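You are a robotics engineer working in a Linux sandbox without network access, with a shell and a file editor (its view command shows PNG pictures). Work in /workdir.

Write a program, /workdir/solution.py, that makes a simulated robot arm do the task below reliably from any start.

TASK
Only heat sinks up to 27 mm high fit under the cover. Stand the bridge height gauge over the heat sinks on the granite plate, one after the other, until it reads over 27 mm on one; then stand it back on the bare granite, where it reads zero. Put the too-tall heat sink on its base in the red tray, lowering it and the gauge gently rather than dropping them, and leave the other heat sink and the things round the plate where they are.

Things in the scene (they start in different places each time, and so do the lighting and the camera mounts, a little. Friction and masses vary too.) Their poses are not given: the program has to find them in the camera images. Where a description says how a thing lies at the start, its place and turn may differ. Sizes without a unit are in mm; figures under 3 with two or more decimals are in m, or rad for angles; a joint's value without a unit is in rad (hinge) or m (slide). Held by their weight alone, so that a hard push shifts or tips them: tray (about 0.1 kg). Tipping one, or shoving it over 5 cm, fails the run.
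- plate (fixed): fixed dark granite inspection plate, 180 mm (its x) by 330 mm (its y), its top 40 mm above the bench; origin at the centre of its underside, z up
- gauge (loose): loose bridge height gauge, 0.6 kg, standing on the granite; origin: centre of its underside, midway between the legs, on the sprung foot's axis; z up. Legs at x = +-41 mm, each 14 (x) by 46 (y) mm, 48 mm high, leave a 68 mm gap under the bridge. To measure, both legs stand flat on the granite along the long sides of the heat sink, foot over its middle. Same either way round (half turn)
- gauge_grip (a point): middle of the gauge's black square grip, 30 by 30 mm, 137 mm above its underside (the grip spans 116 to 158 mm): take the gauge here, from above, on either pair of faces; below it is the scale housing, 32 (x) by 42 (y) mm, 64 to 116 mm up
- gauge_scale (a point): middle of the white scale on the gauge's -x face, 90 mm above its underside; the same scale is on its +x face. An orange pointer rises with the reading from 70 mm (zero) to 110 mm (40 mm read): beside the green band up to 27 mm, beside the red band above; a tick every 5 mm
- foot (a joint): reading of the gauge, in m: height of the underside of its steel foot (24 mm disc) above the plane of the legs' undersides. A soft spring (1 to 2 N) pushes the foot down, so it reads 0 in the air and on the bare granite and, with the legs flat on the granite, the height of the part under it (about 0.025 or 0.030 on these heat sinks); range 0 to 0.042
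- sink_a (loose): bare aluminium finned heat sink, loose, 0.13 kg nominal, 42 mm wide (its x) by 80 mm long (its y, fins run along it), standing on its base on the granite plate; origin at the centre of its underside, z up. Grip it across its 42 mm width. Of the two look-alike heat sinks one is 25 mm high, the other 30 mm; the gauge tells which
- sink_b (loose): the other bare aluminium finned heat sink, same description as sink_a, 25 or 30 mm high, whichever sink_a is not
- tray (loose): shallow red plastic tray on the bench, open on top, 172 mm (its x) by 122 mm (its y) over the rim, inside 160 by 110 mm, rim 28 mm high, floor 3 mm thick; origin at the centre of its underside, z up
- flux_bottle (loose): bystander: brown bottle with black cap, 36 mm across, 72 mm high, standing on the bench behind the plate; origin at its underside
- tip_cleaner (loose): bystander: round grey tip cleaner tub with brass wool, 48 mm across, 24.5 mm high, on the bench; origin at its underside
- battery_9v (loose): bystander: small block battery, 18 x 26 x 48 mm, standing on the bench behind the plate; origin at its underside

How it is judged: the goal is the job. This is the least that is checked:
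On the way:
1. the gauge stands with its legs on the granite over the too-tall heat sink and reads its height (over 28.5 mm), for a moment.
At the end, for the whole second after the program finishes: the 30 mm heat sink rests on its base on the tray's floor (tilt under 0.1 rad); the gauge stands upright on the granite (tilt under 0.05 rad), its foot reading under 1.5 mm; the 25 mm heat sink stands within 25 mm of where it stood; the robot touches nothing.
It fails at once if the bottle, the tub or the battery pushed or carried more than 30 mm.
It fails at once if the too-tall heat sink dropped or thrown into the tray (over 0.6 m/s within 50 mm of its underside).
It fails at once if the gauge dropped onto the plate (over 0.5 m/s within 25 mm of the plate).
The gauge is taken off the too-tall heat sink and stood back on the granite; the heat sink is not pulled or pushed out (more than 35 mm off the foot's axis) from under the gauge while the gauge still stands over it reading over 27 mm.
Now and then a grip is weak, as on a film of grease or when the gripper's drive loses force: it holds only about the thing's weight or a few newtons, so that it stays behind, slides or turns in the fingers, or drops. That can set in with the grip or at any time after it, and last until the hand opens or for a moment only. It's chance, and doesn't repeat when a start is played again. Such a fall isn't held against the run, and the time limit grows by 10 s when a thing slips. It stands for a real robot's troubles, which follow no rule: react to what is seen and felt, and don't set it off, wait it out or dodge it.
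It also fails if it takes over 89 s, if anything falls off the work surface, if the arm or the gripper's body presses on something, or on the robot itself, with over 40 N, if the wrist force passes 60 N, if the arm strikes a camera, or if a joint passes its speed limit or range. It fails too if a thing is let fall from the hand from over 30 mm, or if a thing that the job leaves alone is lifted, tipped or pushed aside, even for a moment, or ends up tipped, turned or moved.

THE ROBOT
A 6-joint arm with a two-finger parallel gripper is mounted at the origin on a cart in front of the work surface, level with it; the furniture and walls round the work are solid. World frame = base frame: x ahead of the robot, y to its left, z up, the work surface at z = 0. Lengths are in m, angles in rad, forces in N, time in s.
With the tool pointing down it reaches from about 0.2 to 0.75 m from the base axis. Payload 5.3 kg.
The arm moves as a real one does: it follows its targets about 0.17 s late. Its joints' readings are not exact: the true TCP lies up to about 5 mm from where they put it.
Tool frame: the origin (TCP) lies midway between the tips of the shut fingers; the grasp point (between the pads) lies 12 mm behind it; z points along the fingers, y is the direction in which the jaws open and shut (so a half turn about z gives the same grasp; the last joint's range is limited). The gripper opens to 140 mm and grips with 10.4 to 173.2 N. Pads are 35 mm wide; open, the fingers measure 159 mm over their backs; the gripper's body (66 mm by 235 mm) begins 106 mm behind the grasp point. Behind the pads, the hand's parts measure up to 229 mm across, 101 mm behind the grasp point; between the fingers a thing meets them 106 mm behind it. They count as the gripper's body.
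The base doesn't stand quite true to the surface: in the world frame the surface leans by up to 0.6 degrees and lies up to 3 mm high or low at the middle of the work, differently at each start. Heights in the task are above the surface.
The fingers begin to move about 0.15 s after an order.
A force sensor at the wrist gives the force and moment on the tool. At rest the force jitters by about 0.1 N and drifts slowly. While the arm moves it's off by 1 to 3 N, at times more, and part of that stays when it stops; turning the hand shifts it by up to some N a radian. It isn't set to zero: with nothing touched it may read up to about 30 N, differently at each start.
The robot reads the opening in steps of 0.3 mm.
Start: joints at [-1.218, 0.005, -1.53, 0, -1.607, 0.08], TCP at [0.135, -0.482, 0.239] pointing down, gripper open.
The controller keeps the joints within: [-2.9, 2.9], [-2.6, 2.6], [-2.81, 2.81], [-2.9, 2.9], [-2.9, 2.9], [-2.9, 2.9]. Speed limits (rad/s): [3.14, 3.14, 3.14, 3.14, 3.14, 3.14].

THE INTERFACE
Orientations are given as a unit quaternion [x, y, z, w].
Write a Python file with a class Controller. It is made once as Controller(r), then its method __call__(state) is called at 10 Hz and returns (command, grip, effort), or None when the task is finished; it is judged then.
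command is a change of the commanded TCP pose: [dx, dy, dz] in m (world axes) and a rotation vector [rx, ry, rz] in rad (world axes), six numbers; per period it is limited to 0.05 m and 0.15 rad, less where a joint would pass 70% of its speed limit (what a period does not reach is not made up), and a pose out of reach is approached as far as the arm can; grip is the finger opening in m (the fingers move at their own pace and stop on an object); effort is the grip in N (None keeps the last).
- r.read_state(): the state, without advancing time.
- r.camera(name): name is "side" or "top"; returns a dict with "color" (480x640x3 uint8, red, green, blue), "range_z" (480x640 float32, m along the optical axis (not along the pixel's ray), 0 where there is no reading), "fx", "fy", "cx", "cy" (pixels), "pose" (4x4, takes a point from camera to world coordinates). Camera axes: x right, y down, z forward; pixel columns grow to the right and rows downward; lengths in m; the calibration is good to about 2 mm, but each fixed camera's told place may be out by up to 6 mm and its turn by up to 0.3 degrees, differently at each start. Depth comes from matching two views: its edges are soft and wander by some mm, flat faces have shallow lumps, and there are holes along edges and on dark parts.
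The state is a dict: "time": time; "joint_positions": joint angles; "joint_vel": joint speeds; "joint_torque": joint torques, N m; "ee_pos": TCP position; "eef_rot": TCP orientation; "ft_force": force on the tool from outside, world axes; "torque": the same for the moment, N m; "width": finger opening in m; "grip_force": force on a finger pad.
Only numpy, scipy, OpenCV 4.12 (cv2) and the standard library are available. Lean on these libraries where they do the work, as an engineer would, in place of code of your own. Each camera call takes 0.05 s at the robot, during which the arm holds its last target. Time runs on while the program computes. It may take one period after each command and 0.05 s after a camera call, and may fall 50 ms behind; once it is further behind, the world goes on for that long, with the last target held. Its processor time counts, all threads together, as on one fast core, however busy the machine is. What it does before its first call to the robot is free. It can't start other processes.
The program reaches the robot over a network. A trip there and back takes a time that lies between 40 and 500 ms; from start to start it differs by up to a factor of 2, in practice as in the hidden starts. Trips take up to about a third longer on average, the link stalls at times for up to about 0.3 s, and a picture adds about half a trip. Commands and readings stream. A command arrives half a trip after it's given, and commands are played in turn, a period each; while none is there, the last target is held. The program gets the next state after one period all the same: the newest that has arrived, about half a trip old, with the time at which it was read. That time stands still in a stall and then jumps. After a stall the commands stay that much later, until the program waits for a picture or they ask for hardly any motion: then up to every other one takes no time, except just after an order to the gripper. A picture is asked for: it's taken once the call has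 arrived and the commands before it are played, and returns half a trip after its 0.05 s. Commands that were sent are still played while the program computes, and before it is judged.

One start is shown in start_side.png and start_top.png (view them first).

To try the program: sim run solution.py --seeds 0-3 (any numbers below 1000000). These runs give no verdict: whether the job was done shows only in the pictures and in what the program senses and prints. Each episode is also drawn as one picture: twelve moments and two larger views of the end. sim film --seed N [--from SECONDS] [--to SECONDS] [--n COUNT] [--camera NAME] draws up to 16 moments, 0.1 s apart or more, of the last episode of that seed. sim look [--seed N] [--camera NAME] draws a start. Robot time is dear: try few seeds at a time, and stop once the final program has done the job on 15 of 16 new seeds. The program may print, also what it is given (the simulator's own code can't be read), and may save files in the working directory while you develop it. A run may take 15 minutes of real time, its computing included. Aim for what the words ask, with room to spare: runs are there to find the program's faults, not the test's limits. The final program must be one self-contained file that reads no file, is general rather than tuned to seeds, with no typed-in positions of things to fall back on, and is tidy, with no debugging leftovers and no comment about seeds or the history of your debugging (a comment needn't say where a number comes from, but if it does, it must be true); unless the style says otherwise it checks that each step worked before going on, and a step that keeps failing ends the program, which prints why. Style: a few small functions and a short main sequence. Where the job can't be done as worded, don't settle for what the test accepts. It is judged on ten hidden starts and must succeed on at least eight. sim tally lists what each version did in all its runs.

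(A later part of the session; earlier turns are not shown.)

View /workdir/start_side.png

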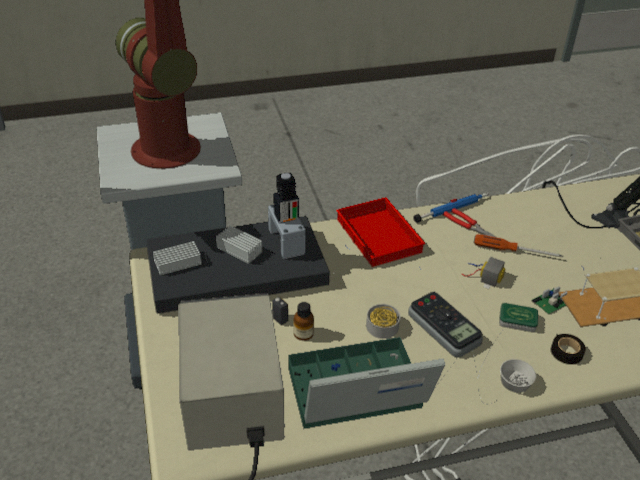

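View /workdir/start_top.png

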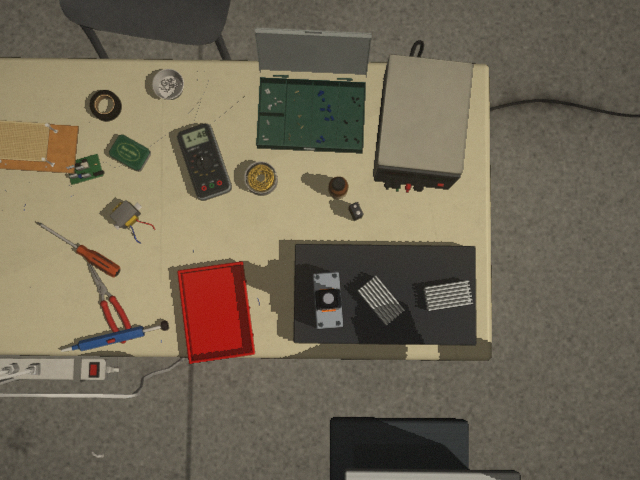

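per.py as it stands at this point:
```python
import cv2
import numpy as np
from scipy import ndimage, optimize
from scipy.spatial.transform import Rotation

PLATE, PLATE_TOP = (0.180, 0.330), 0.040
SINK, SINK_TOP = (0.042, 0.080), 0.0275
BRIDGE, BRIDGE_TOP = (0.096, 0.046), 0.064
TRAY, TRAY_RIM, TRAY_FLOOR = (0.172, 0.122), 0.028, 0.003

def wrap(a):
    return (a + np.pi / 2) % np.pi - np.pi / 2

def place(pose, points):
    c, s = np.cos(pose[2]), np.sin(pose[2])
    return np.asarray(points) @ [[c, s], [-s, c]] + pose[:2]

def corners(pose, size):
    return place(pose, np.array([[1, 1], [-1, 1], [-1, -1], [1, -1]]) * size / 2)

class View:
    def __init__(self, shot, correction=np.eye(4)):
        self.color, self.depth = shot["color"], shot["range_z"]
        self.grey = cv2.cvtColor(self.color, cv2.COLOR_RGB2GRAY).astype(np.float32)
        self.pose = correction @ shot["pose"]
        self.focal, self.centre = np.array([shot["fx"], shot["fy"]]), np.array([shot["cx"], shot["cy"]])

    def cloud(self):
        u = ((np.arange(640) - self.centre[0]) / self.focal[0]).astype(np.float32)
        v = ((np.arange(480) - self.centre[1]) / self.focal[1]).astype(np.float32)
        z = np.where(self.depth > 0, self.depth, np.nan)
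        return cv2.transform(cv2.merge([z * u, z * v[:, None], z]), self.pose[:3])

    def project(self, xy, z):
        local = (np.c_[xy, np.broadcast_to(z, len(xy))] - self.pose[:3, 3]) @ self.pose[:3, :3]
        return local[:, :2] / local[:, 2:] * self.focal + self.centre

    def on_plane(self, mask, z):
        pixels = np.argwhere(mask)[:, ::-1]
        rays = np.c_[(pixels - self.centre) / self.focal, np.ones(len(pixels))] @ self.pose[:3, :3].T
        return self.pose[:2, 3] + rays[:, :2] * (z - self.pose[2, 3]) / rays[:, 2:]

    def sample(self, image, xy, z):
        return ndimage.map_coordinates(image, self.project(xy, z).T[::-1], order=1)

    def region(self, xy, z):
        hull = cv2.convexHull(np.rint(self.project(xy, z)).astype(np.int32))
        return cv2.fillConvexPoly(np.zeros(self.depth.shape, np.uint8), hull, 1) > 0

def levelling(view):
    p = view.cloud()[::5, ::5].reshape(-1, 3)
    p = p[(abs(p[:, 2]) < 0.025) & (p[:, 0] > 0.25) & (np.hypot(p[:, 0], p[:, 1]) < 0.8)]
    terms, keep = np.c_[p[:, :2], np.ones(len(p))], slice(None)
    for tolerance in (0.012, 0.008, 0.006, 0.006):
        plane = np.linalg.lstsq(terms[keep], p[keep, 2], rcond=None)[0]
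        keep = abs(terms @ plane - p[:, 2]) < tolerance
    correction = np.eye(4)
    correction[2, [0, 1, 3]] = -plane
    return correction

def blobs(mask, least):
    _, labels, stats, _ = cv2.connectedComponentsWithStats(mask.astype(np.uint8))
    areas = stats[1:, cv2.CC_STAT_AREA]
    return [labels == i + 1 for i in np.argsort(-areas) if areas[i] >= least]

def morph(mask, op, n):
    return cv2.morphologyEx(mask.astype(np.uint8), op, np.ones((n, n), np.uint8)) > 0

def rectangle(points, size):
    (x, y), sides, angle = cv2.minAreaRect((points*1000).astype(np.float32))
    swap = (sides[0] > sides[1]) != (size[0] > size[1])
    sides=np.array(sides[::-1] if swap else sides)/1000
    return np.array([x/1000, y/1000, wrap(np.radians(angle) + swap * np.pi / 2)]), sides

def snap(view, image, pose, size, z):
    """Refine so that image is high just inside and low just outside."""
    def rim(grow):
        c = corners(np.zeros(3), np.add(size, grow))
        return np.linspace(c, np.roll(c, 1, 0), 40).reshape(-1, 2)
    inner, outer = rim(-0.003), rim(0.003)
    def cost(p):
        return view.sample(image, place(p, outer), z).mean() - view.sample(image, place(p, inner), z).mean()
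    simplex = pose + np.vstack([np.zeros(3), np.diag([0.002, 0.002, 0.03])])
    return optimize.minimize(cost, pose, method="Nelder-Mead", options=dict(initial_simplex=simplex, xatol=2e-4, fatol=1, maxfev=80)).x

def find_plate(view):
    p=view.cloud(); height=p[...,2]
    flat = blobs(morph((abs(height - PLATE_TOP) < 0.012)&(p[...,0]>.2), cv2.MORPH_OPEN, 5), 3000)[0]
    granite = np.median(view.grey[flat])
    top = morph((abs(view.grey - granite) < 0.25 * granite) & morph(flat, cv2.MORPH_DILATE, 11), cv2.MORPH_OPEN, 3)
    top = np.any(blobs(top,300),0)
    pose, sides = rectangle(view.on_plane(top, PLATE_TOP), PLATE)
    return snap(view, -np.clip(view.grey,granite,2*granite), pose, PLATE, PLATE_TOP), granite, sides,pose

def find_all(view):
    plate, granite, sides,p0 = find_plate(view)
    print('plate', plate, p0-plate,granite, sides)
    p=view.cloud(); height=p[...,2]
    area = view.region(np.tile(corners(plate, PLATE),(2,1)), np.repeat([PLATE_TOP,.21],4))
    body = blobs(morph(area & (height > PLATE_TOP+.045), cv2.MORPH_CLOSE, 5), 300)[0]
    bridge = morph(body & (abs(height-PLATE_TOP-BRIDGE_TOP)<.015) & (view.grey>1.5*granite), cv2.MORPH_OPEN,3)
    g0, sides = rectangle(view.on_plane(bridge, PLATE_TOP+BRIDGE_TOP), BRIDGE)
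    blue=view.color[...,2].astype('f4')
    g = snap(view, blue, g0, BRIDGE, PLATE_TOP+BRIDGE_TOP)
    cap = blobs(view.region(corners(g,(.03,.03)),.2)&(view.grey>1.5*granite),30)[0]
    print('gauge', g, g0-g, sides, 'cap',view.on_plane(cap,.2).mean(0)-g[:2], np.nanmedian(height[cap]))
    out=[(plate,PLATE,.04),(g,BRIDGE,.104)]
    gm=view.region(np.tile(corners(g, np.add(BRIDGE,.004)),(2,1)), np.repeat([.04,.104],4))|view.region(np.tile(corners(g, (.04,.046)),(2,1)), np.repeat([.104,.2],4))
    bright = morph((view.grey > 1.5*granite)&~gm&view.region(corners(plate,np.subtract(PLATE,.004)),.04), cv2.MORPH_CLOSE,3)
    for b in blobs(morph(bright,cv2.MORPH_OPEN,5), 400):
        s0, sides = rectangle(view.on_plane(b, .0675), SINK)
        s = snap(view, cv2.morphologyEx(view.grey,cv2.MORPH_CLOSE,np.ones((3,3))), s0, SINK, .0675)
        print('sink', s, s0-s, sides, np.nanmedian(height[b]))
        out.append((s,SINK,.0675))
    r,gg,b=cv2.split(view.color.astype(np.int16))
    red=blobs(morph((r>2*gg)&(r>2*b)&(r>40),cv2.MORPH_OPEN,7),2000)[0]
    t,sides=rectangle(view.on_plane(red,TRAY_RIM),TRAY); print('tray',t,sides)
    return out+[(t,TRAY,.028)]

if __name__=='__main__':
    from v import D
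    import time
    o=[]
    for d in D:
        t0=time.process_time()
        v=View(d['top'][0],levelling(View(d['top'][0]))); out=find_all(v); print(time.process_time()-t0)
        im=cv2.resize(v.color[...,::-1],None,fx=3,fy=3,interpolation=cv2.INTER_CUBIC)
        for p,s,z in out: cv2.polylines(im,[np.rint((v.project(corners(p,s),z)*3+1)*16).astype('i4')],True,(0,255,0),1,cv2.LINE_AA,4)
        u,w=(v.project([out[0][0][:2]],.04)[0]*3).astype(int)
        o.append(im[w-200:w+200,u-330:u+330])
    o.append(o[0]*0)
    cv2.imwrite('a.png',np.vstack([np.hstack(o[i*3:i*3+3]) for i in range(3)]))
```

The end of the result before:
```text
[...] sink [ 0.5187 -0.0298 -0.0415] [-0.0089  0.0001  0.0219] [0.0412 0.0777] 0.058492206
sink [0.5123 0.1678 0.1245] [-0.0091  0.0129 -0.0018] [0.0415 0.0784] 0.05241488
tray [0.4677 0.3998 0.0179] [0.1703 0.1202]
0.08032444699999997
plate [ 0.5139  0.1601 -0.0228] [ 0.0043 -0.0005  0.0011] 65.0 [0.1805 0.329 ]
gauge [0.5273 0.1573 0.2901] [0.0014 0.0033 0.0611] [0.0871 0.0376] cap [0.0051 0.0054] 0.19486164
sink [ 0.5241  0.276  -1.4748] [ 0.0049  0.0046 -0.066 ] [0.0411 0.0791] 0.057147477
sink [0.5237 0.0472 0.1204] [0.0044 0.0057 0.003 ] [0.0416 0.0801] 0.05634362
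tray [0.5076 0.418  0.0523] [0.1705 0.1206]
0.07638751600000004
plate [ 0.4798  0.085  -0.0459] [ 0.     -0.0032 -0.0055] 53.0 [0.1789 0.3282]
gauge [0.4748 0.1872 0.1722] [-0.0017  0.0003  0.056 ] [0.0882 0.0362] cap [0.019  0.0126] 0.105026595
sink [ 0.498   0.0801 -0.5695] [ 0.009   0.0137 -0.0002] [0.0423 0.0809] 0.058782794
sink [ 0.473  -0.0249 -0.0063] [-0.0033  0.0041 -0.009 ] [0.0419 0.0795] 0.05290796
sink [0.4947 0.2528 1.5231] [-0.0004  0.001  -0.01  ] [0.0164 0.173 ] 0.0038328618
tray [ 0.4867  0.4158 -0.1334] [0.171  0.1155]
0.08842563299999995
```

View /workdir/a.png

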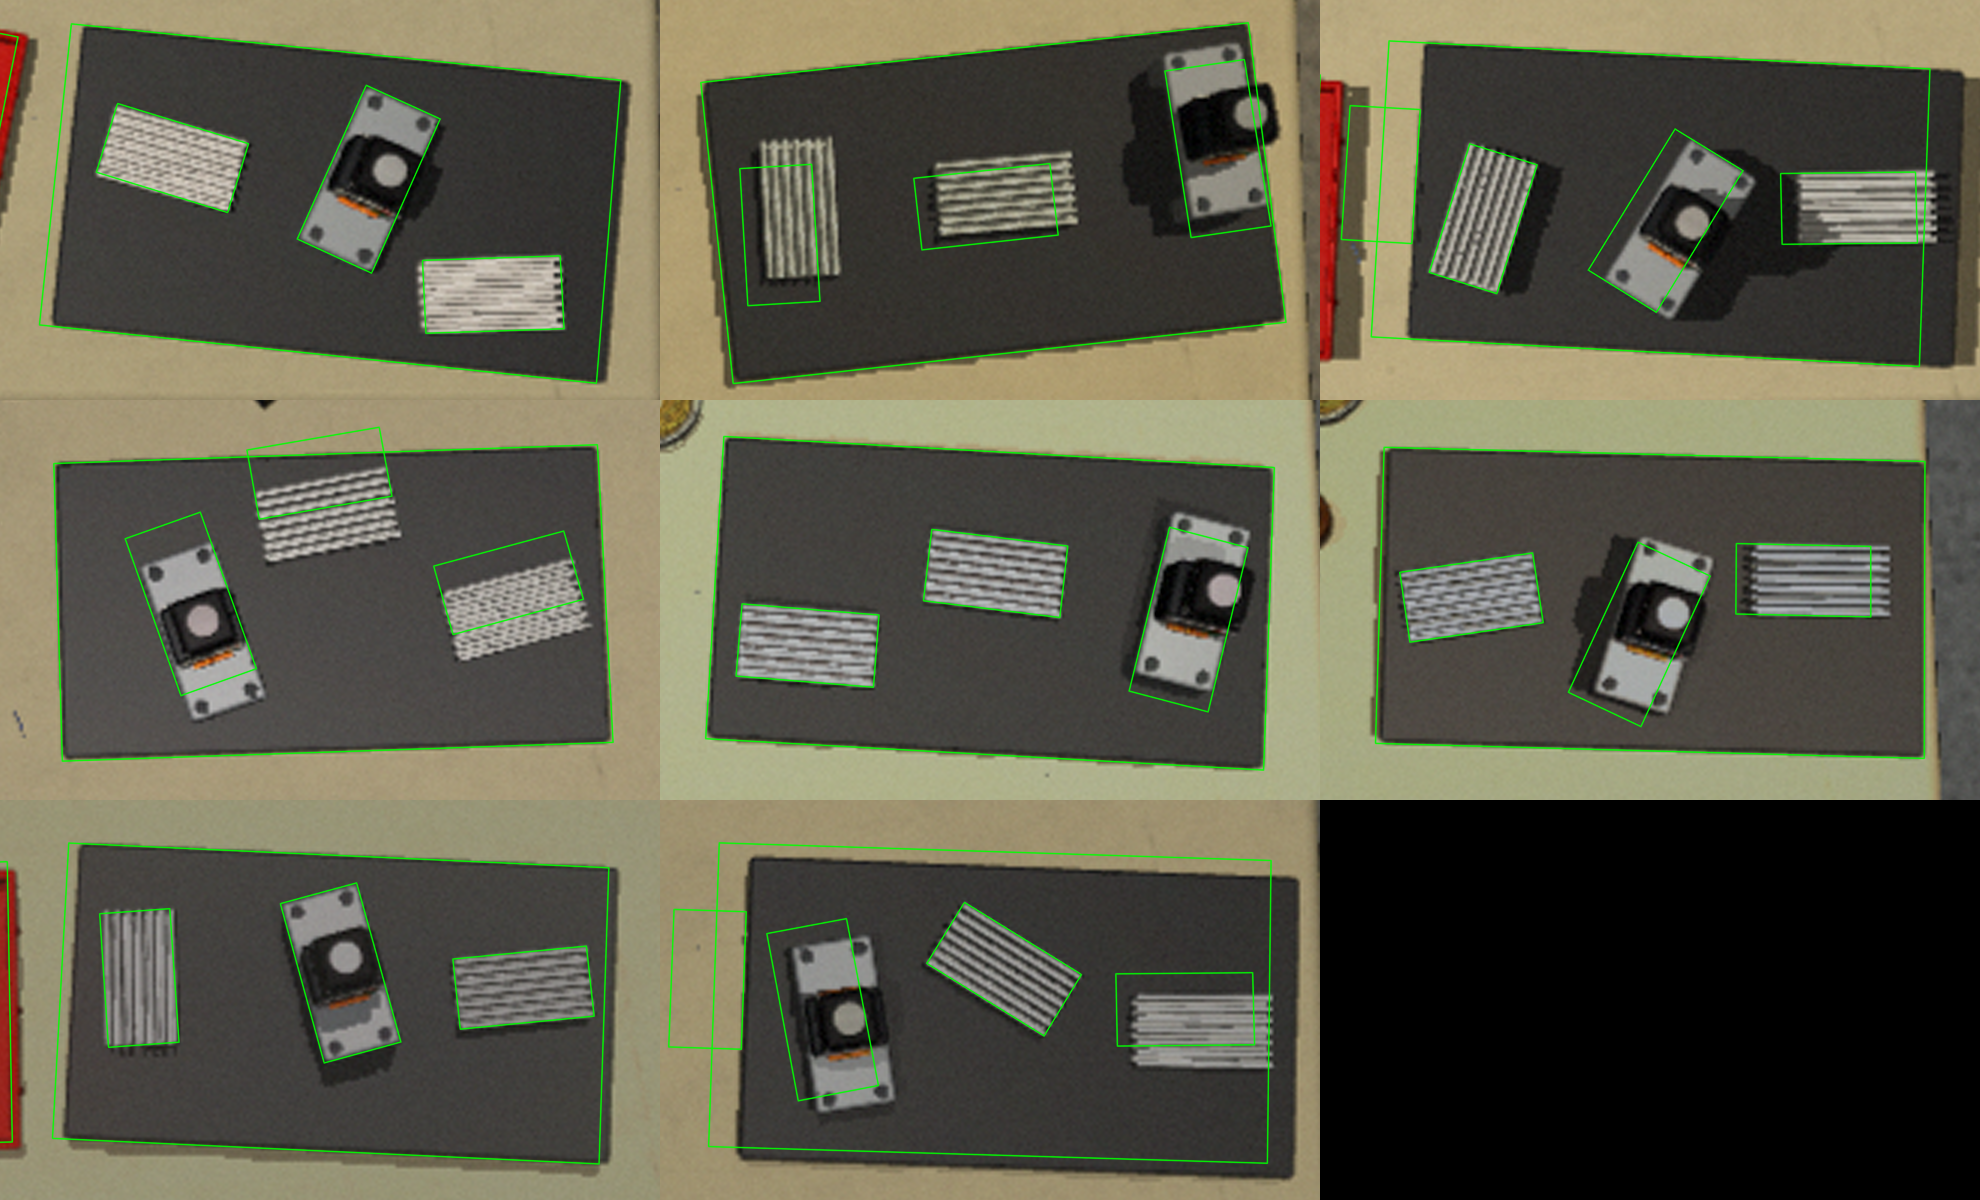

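```bash
cd /workdir; sed -i 's/- self.pose\[:3, 3\]) @ self.pose\[:3, :3\]$/- self.pose[:3, 3]) @ np.linalg.inv(self.pose[:3, :3]).T/' per.py; python3 per.py
```

View /workdir/a.png

```text
plate [ 0.4764  0.09   -0.1001] [ 0.0002  0.0003 -0.0007] 56.0 [0.1786 0.3282]
gauge [ 0.4882  0.081  -0.4279] [-0.0014 -0.0006 -0.077 ] [0.0926 0.0446] cap [ 0.0002 -0.001 ] 0.19116652
sink [0.4229 0.0054 0.034 ] [0.0002 0.0018 0.0005] [0.0432 0.0846] 0.050844923
sink [ 0.5012  0.192  -0.2654] [0.0003 0.0003 0.0021] [0.0432 0.0806] 0.05228239
tray [ 0.5052  0.3527 -0.1925] [0.1705 0.1217]
0.0916600310000002
plate [0.5075 0.0929 0.0904] [ 0.0001 -0.0001 -0.0011] 49.0 [0.1793 0.3282]
gauge [ 0.5433 -0.0294  0.1361] [-0.0015  0.0014 -0.078 ] [0.0946 0.0433] cap [ 0.0013 -0.0011] 0.19351523
sink [ 0.505   0.2077 -1.5343] [-0.      0.0004 -0.0018] [0.0431 0.0803] 0.05335734
sink [0.5111 0.0871 0.0643] [ 0.0003 -0.0002  0.0074] [0.0432 0.0806] 0.050236605
tray [ 0.4781  0.3936 -0.0882] [0.1708 0.1208]
0.0769786939999999
plate [ 0.4839  0.1205 -0.0823] [ 0.      0.0002 -0.0001] 50.0 [0.1785 0.3295]
gauge [ 0.4662  0.129  -0.5834] [ 0.0007 -0.0011  0.0314] [0.0842 0.04  ] cap [-0.0005 -0.0012] 0.19650295
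sink [0.4776 0.244  1.2392] [0.0005 0.0003 0.0012] [0.0436 0.0815] 0.057220004
sink [ 0.4771  0.0152 -0.0173] [ 0.0005  0.0001 -0.0122] [0.041  0.0806] 0.05320796
tray [ 0.4845  0.3941 -0.0646] [0.1707 0.121 ]
0.06594242399999994
plate [0.5245 0.1262 0.0183] [-0.      0.     -0.0002] 72.0 [0.1784 0.328 ]
gauge [0.5043 0.2054 0.3233] [-0.0028 -0.0022  0.003 ] [0.0877 0.0428] cap [-0.0013 -0.0013] 0.19941573
sink [0.5743 0.1294 0.1795] [-0.0001  0.0005  0.0054] [0.0413 0.0817] 0.05623805
sink [0.5164 0.0189 0.2449] [-0.0001  0.0002 -0.0005] [0.0414 0.081 ] 0.05358725
tray [ 0.509   0.4062 -0.1996] [0.1698 0.1215]
0.07311919899999997
plate [ 0.5059  0.0999 -0.0886] [0.0003 0.0003 0.0013] 64.0 [0.1791 0.3279]
gauge [ 0.4998 -0.0085 -0.2879] [-0.0042  0.0001  0.0649] [0.0837 0.0404] cap [ 0.0009 -0.0002] 0.20080842
sink [ 0.4829  0.2106 -0.1132] [-0.0001  0.0003  0.001 ] [0.0421 0.0794] 0.057448514
sink [ 0.5213  0.0995 -0.1541] [-0.0001  0.     -0.0025] [0.0418 0.08  ] 0.052300043
tray [0.5209 0.4024 0.0751] [0.1707 0.1196]
0.06866105499999997
plate [ 0.5006  0.0702 -0.0466] [ 0.0001 -0.0016 -0.0003] 68.0 [0.1788 0.3266]
gauge [ 0.4837  0.0759 -0.3238] [-0.001   0.0005 -0.0177] [0.0921 0.0439] cap [-0.     -0.0014] 0.19601291
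sink [ 0.5094 -0.0296 -0.0358] [ 0.0003 -0.0001  0.0162] [0.0412 0.0777] 0.058492206
sink [0.5035 0.1807 0.1247] [-0.0002  0.0001 -0.002 ] [0.0415 0.0784] 0.05241488
tray [0.4677 0.3998 0.0179] [0.1703 0.1202]
0.07119949999999986
plate [ 0.5184  0.1595 -0.0223] [-0.0002  0.0002  0.0006] 65.0 [0.1805 0.329 ]
gauge [0.5318 0.1629 0.2931] [-0.0031 -0.0022  0.0581] [0.0871 0.0376] cap [ 0.0006 -0.0002] 0.19486164
sink [ 0.5291  0.2814 -1.5273] [-0.0001 -0.0007 -0.0135] [0.0411 0.0791] 0.057147477
sink [0.5282 0.0528 0.1216] [-0.0002  0.0001  0.0018] [0.0416 0.0801] 0.05634362
tray [0.5076 0.418  0.0523] [0.1705 0.1206]
0.08129805899999987
plate [ 0.4798  0.0821 -0.0517] [ 0.     -0.0003  0.0003] 53.0 [0.1789 0.3282]
gauge [0.4754 0.1886 0.1396] [-0.0023 -0.0011  0.0886] [0.0882 0.0362] cap [-0.0011 -0.0012] 0.19910741
sink [ 0.4694 -0.023  -0.0197] [0.0002 0.0014 0.0044] [0.0419 0.0812] 0.052674778
sink [ 0.5069  0.0938 -0.5697] [ 0.0001  0.     -0.    ] [0.0423 0.0809] 0.058782794
tray [ 0.4867  0.4158 -0.1334] [0.171  0.1155]
0.06851528099999982
```

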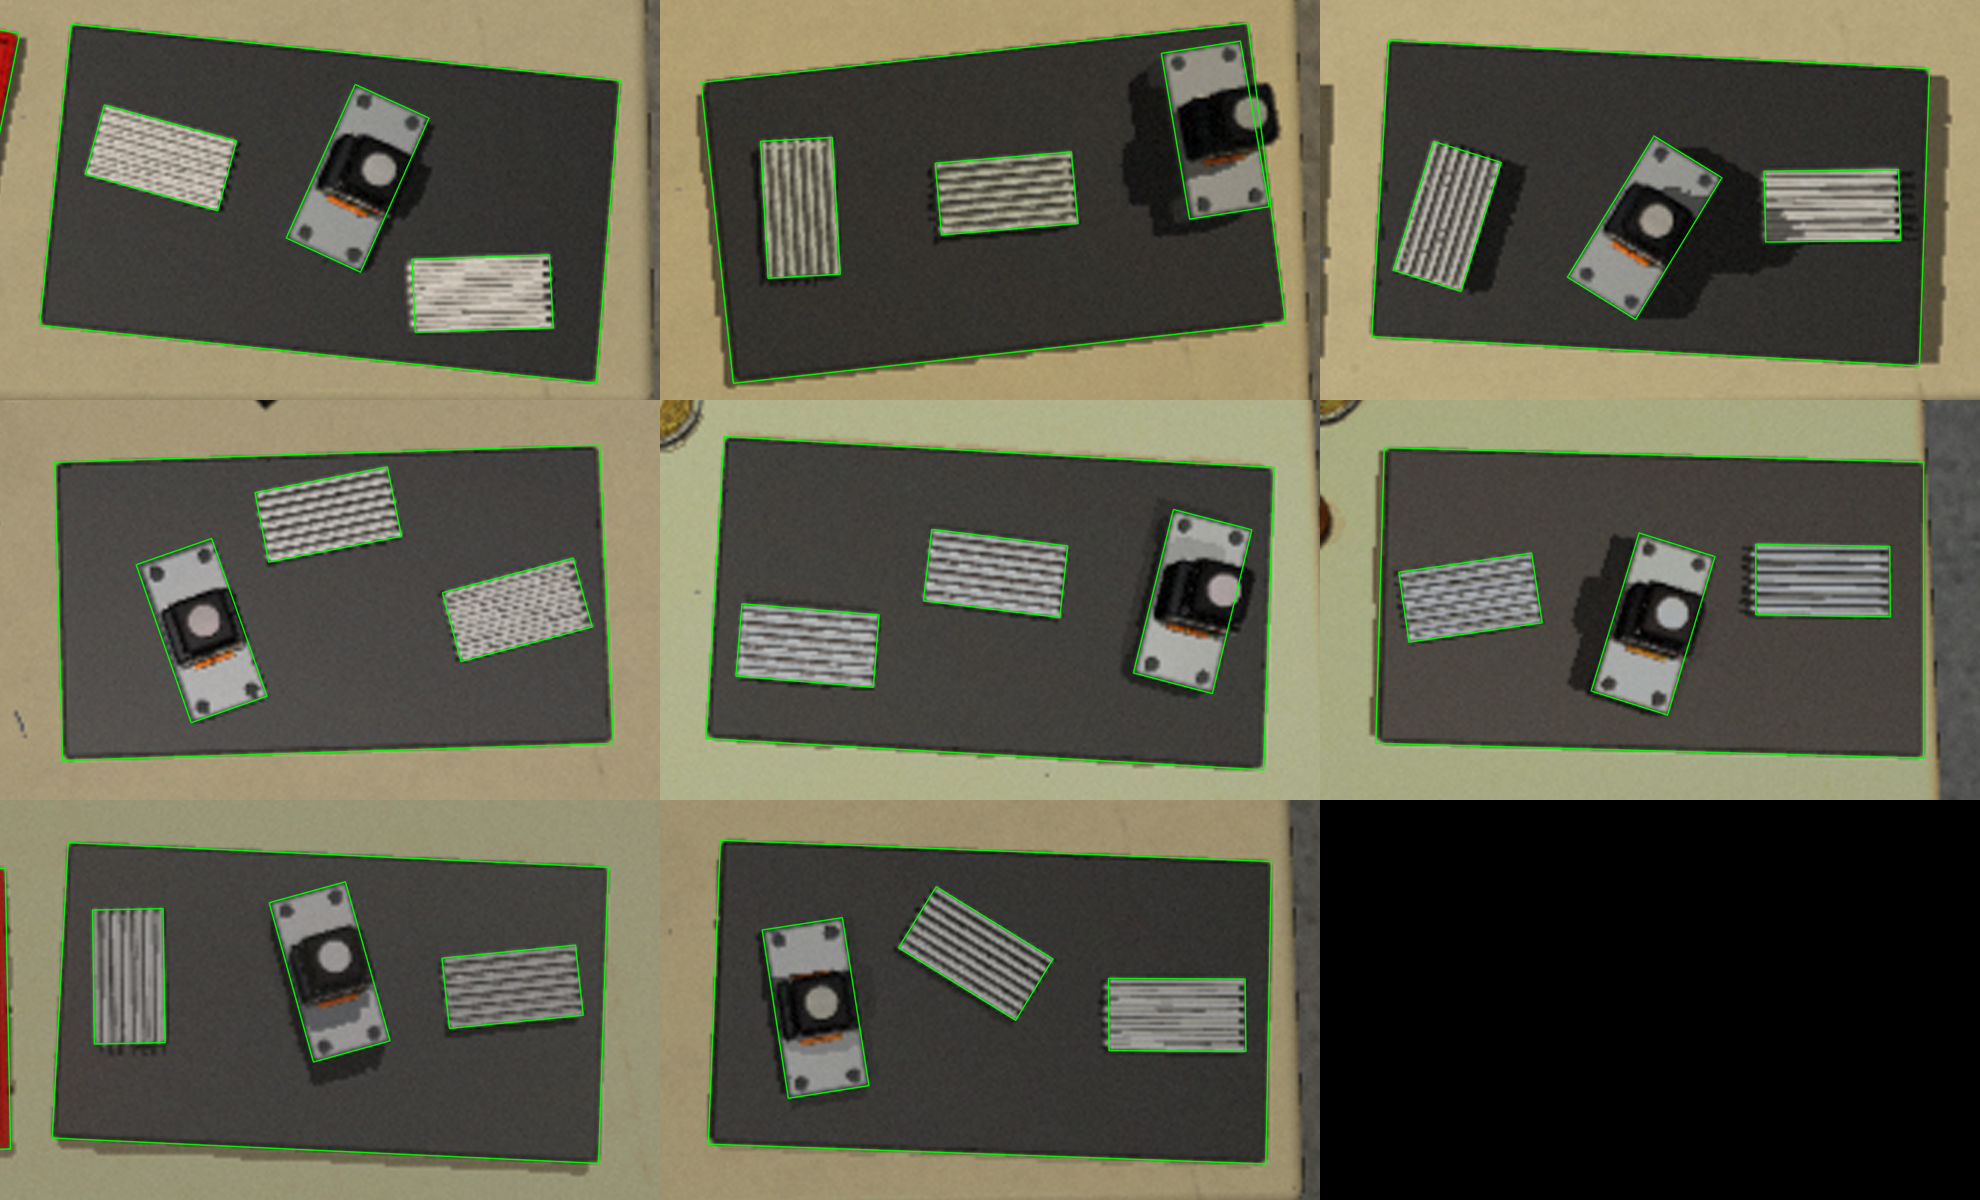

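```bash
cd /workdir; sed '/^if __name__/,$d' per.py > ex.py; cat >> ex.py <<'E'
import pickle
np.set_printoptions(precision=4,suppress=True,linewidth=200)
class Controller:
    def __init__(s,r):
        s.r=r; s.grip=.14; s.eff=40; s.g=s.main(); s.log=[]; s.pics={}; s.t=None
    def __call__(s,st):
        s.st=st; s.log.append((st,None if s.t is None else s.t.copy(),s.grip))
        return next(s.g,None)
    def pose(s):
        x=Rotation.from_quat(s.st['eef_rot']).apply([1,0,0]); return np.r_[s.st['ee_pos'],np.arctan2(x[1],x[0])]
    def step(s,t):
        d=t-s.t; s.t=t
        yield np.r_[d[:3],0,0,d[3]],s.grip,s.eff
    def wait(s,n):
        for _ in range(n): yield from s.step(s.t)
    def move(s,*goal,v=.3):
        a=s.t; d=np.array(goal)-a; L=np.linalg.norm(d[:3]); n=int(np.ceil(10*max(1.5*L/v,1.5*abs(d[3])/1.2,np.sqrt(6*L/1.),.1)))
        for u in np.arange(1,n+1)/n: yield from s.step(a+d*u*u*(3-2*u))
    def pic(s,k,w=7):
        yield from s.wait(w)
        s.pics[k]=dict(top=s.r.camera('top'),side=s.r.camera('side'),side2=s.r.camera('side'),st=s.r.read_state(),t=s.t.copy())
        print(k,s.st['time'],s.t,s.pose()-s.t,s.st['ft_force'],s.st['torque'],s.st['width'],s.st['grip_force'])
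        yield from s.wait(1)
    def down(s,z):
        yield from s.move(*s.t[:2],z+.006,s.t[3],v=.06)
        yield from s.wait(6); f=s.st['ft_force'][2]
        while s.t[2]>z-.006 and s.st['ft_force'][2]-f<3:
            yield from s.step(s.t-[0,0,.0005,0])
    def main(s):
        s.t=s.pose()
        yield from s.pic('start',0)
        c=s.pics['start']['top']; out=find_all(View(c,levelling(View(c))))
        g=out[1][0]; s.grip=.08
        yield from s.move(.38,-.25,.26,-.6)
        yield from s.move(*g[:2],.24,g[2])
        yield from s.pic('hover')
        s.grip=0; yield from s.pic('shut',14)
        yield from s.move(*g[:2],.24,g[2]+np.pi/2)
        yield from s.pic('shut90')
        s.grip=.08
        yield from s.move(*g[:2],.24,g[2])
        z=.04+.128
        yield from s.move(*g[:2],z,g[2]); yield from s.pic('around')
        s.grip=0; s.eff=60
        yield from s.pic('gripped',15)
        yield from s.move(*g[:2],z+.04,g[2]); yield from s.pic('lift')
        for i in (2,3):
            k=out[i][0]
            yield from s.move(*k[:2],z+.04,k[2],v=.15); yield from s.pic('over%d'%i)
            yield from s.down(z); yield from s.pic('on%d'%i)
            yield from s.move(*k[:2],z+.04,k[2])
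            if abs(k[2])>1:
                for j,a in enumerate((-.3,-.15,.15,.3)):
                    yield from s.move(*k[:2],z+.04,k[2]+a); yield from s.pic('rot%d'%j)
        yield from s.move(*g[:2],z+.04,g[2],v=.15); yield from s.down(z); yield from s.pic('back')
        s.grip=.08; yield from s.wait(8)
        yield from s.move(*g[:2],.25,g[2]); yield from s.move(.38,-.25,.26,-.6); yield from s.pic('end')
        c=s.pics['end']['top']; find_all(View(c,levelling(View(c))))
        pickle.dump((s.pics,s.log,out),open('/workdir/data/e_%.5f.pkl'%c['pose'][0,3],'wb'))
E
sim run ex.py --seeds 1-2; ls pics data
```

```text
seed 1: stopped at 48.81 s: the program stopped with an error, or used up its computing time (48.81 s)
  peaks (forces smoothed over 0.04 s; joint_speed as a share of its limit): {'wrist_N': 14.64, 'joint_speed': 0.42}
  printed:
    Traceback (most recent call last):
      File "/workdir/ex.py", line 127, in __call__
        return next(s.g,None)
      File "/workdir/ex.py", line 178, in main
        pickle.dump((s.pics,s.log,out),open('/workdir/data/e_%.5f.pkl'%c['pose'][0,3],'wb'))
        ~~~~~~~~~~~^^^^^^^^^^^^^^^^^^^^^^^^^^^^^^^^^^^^^^^^^^^^^^^^^^^^^^^^^^^^^^^^^^^^^^^^^
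    OSError: [Errno 27] File too large
    start 0.0 [ 0.1347 -0.4812  0.238  -1.298 ] [0. 0. 0. 0.] [  2.6384 -16.1472  -7.4117] [ 0.0462 -0.0147  0.055 ] 0.140185 0.0
    plate [0.5075 0.0929 0.0904] [ 0.0001 -0.0001 -0.0011] 49.0 [0.1793 0.3282]
    gauge [ 0.5433 -0.0294  0.1361] [-0.0015  0.0014 -0.078 ] [0.0946 0.0433] cap [ 0.0013 -0.0011] 0.19351523
    sink [ 0.505   0.2077 -1.5343] [-0.      0.0004 -0.0018] [0.0431 0.0803] 0.05335734
    sink [0.5111 0.0871 0.0643] [ 0.0003 -0.0002  0.0074] [0.0432 0.0806] 0.050236605
    tray [ 0.4781  0.3936 -0.0882] [0.1708 0.1208]
    hover 4.2417 [ 0.5433 -0.0294  0.24    0.1361] [-0.0001 -0.0004  0.0005 -0.0003] [  3.4947 -11.7146  -7.435 ] [-0.0259  0.1085 -0.1867] 0.08003 0.0
    shut 6.1083 [ 0.5433 -0.0294  0.24    0.1361] [ 0.     -0.0002  0.0005  0.0001] [  3.3012 -11.8323  -7.432 ] [-0.0222  0.1197 -0.1882] 0.00053 0.0
    shut90 9.2917 [ 0.5433 -0.0294  0.24    1.7069] [ 0.     -0.0002  0.0005  0.0001] [ -1.0989 -10.4279  -7.4098] [-0.1629  0.0436 -0.0121] 0.00053 0.0
    around 13.15 [ 0.5433 -0.0294  0.168   0.1361] [ 0.0001 -0.0002  0.0006  0.    ] [  3.3993 -11.9176  -7.2757] [-0.0258  0.1093 -0.1836] 0.08003 0.0
    gripped 15.125 [ 0.5433 -0.0294  0.168   0.1361] [ 0.0001 -0.0003  0.0005 -0.0001] [  4.0617 -10.9372  -9.1858] [ 0.4284 -0.0918 -0.1978] 0.029945 59.247920459847165
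    lift 16.7917 [ 0.5433 -0.0294  0.208   0.1361] [-0.     -0.0003  0.0003 -0.0001] [  3.3493 -11.8624 -12.8114] [-0.0061  0.1375 -0.1908] 0.029945 59.32325313095589
    over2 20.45 [ 0.505   0.2077  0.208  -1.5343] [ 0.0002 -0.0004  0.0005 -0.0001] [  3.34   -15.785  -13.3852] [ 0.1303 -0.2022  0.102 ] 0.029945 59.313344468057494
    on2 24.6083 [ 0.505   0.2077  0.1665 -1.5343] [0.0004 0.0003 0.0018 0.0007] [ -1.5043 -13.8862   4.1253] [0.5511 1.2135 0.0921] 0.029945 59.48566826600654
    rot0 26.6833 [ 0.505   0.2077  0.208  -1.8343] [0.0001 0.0001 0.0004 0.0008] [  1.1063 -16.6847 -12.72  ] [ 0.0302 -0.0436  0.1644] 0.029945 59.32692454932521
    rot1 28.1667 [ 0.505   0.2077  0.208  -1.6843] [-0.0004 -0.0002  0.0006  0.0003] [  1.7716 -16.4332 -12.9146] [ 0.063  -0.056   0.1356] 0.029945 59.325119407405964
    rot2 29.7583 [ 0.505   0.2077  0.208  -1.3843] [-0.0002 -0.0007  0.0006 -0.0004] [  2.392  -16.2895 -12.8996] [0.0622 0.0016 0.071 ] 0.029945 59.32685452294436
    rot3 31.125 [ 0.505   0.2077  0.208  -1.2343] [-0.0002 -0.0007  0.0006 -0.0004] [  2.9197 -15.873  -12.8708] [0.0699 0.0137 0.043 ] 0.029945 59.32711847643532
    over3 33.9833 [0.5111 0.0871 0.208  0.0643] [ 0.0002 -0.0002  0.0007  0.0001] [  3.5411 -12.0941 -12.8035] [-0.0029  0.1446 -0.1865] 0.029945 59.32406208568864
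    on3 38.1583 [0.5111 0.0871 0.1665 0.0643] [ 0.0002  0.      0.0019 -0.0002] [ -0.3283 -14.9865   6.5567] [-0.8069  1.2525 -0.2229] 0.029945 59.39582081451135
    back 44.1083 [ 0.5433 -0.0294  0.1665  0.1361] [ 0.0003 -0.0006  0.0019  0.0001] [ -0.3033 -13.6152   3.614 ] [-0.4186  1.1653 -0.2064] 0.029945 59.334657646295454
    end 48.3167 [ 0.38 -0.25  0.26 -0.6 ] [0.0003 0.0002 0.0006 0.0005] [  4.1601 -14.1569  -7.0863] [ 0.0311  0.0521 -0.091 ] 0.08003 0.0
    plate [0.5076 0.0928 0.0904] [ 0.0001  0.     -0.    ] 50.0 [0.1792 0.3284]
    gauge [ 0.5433 -0.0292  0.1253] [-0.0007  0.0001 -0.0194] [0.0938 0.0434] cap [ 0.001  -0.0012] 0.19242077
    sink [ 0.505   0.2077 -1.5345] [-0.      0.0004 -0.0017] [0.0431 0.0803] 0.052290052
    sink [0.5112 0.087  0.0637] [ 0.0003 -0.0002  0.0011] [0.0433 0.0806] 0.054059237
    tray [ 0.4781  0.3936 -0.0877] [0.1708 0.1208]
seed 2: stopped at 53.81 s: the program stopped with an error, or used up its computing time (53.81 s)
  peaks (forces smoothed over 0.04 s; joint_speed as a share of its limit): {'wrist_N': 17.32, 'joint_speed': 0.37}
  printed:
    Traceback (most recent call last):
      File "/workdir/ex.py", line 127, in __call__
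        return next(s.g,None)
      File "/workdir/ex.py", line 178, in main
        pickle.dump((s.pics,s.log,out),open('/workdir/data/e_%.5f.pkl'%c['pose'][0,3],'wb'))
        ~~~~~~~~~~~^^^^^^^^^^^^^^^^^^^^^^^^^^^^^^^^^^^^^^^^^^^^^^^^^^^^^^^^^^^^^^^^^^^^^^^^^
    OSError: [Errno 27] File too large
    start 0.0 [ 0.1347 -0.4812  0.238  -1.298 ] [0. 0. 0. 0.] [ -0.6533  -6.3287 -24.6285] [ 0.1105 -0.3764  0.0944] 0.140185 0.0
    plate [ 0.4839  0.1205 -0.0823] [ 0.      0.0002 -0.0001] 50.0 [0.1785 0.3295]
    gauge [ 0.4662  0.129  -0.5834] [ 0.0007 -0.0011  0.0314] [0.0842 0.04  ] cap [-0.0005 -0.0012] 0.19650295
    sink [0.4776 0.244  1.2392] [0.0005 0.0003 0.0012] [0.0436 0.0815] 0.057220004
    sink [ 0.4771  0.0152 -0.0173] [ 0.0005  0.0001 -0.0122] [0.041  0.0806] 0.05320796
    tray [ 0.4845  0.3941 -0.0646] [0.1707 0.121 ]
    hover 5.0417 [ 0.4662  0.129   0.24   -0.5834] [-0.0002 -0.0004  0.0005 -0.0003] [ -0.6004  -5.6689 -24.8586] [ 0.3434 -0.2323  0.0488] 0.08003 0.0
    shut 7.075 [ 0.4662  0.129   0.24   -0.5834] [-0.     -0.0002  0.0005 -0.    ] [ -0.3368  -5.5828 -24.5893] [ 0.3433 -0.2285  0.0524] 0.00053 0.0
    shut90 10.4083 [0.4662 0.129  0.24   0.9874] [-0.0001 -0.0002  0.0005 -0.0002] [ -1.958   -4.7572 -24.7521] [ 0.2945  0.2832 -0.078 ] 0.00053 0.0
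    around 14.4917 [ 0.4662  0.129   0.168  -0.5834] [ 0.0001 -0.0002  0.0006 -0.    ] [ -0.3533  -5.523  -24.5184] [ 0.3429 -0.2346  0.0507] 0.08003 0.0
    gripped 16.65 [ 0.4662  0.129   0.168  -0.5834] [ 0.0001 -0.0003  0.0004 -0.0002] [ -0.511   -4.7458 -27.0804] [ 0.6622 -0.3299  0.0441] 0.029679999999999998 59.607225610816386
    lift 18.6083 [ 0.4662  0.129   0.208  -0.5834] [-0.     -0.0004  0.0002 -0.0001] [ -0.6924  -5.4811 -30.8507] [ 0.3503 -0.2816  0.0429] 0.029679999999999998 59.64734205161221
    over2 22.3667 [0.4776 0.244  0.208  1.2392] [ 0.0001 -0.0003  0.0005 -0.0001] [ -2.1127  -4.8284 -30.6265] [ 0.2889  0.3404 -0.0773] 0.029945 59.648780543357134
    on2 26.3667 [0.4776 0.244  0.1675 1.2392] [ 0.0003 -0.0003  0.0022 -0.    ] [ -4.5523 -10.1291  -8.3277] [-1.05    1.2847 -0.0257] 0.029679999999999998 59.556069955524435
    rot0 28.8 [0.4776 0.244  0.208  0.9392] [ 0.0001 -0.0002  0.0003  0.0005] [ -1.7025  -4.9098 -30.6811] [ 0.3775  0.2612 -0.0767] 0.029679999999999998 59.64764286065474
    rot1 30.325 [0.4776 0.244  0.208  1.0892] [-0.0003 -0.0005  0.0006 -0.0005] [ -1.947   -4.8654 -30.7617] [ 0.3316  0.2984 -0.0833] 0.029945 59.64753313106485
    rot2 32.2167 [0.4776 0.244  0.208  1.3892] [-0.0003 -0.0005  0.0006 -0.0001] [ -2.4401  -4.7857 -30.9437] [ 0.2361  0.3625 -0.0876] 0.029945 59.64843954658136
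    rot3 33.7833 [0.4776 0.244  0.208  1.5392] [ 0.0003 -0.0002  0.0006 -0.0002] [ -2.8522  -4.909  -30.7215] [ 0.1777  0.3834 -0.0797] 0.029945 59.64803665992804
    over3 37.4 [ 0.4771  0.0152  0.208  -0.0173] [-0.     -0.0003  0.0006  0.0001] [ -0.8616  -4.5621 -30.7399] [ 0.4578 -0.0939 -0.0071] 0.029679999999999998 59.645917686866596
    on3 42.0083 [ 0.4771  0.0152  0.166  -0.0173] [ 0.0001 -0.0004  0.0017  0.    ] [ -5.704   -6.4692 -12.8081] [0.129  1.2481 0.0008] 0.029679999999999998 59.6207458677236
    back 48.15 [ 0.4662  0.129   0.1665 -0.5834] [-0.      0.0002  0.0018 -0.0001] [ -4.7857  -7.0755 -12.284 ] [-0.0534  1.0688  0.0458] 0.029945 59.70067862654105
    end 53.125 [ 0.38 -0.25  0.26 -0.6 ] [-0.0007  0.      0.0004  0.0002] [ -0.6368  -5.836  -24.9076] [ 0.333  -0.2504  0.0469] 0.08003 0.0
    plate [ 0.4839  0.1204 -0.0827] [-0.      0.0001  0.0004] 49.0 [0.1786 0.3298]
    gauge [ 0.4662  0.13   -0.5884] [-0.0005  0.0004  0.005 ] [0.082  0.0423] cap [-0.0004 -0.0009] 0.19750094
    sink [0.4777 0.244  1.2391] [0.0005 0.0003 0.0013] [0.0436 0.0816] 0.056634966
    sink [ 0.4772  0.0152 -0.0146] [ 0.0013  0.0001 -0.0147] [0.0428 0.0807] 0.05282352
    tray [ 0.4845  0.3941 -0.066 ] [0.1707 0.121 ]
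seed 1 drawn, picture: /workdir/pics/film_10_1.png
seed 2 drawn, picture: /workdir/pics/film_10_2.png
2 run
data:
e_0.41475.pkl
e_0.44286.pkl
s0.pkl
s1.pkl
s2.pkl
s3.pkl
s4.pkl
s5.pkl
s6.pkl
s7.pkl

pics:
film_10_1.png
film_10_2.png
```

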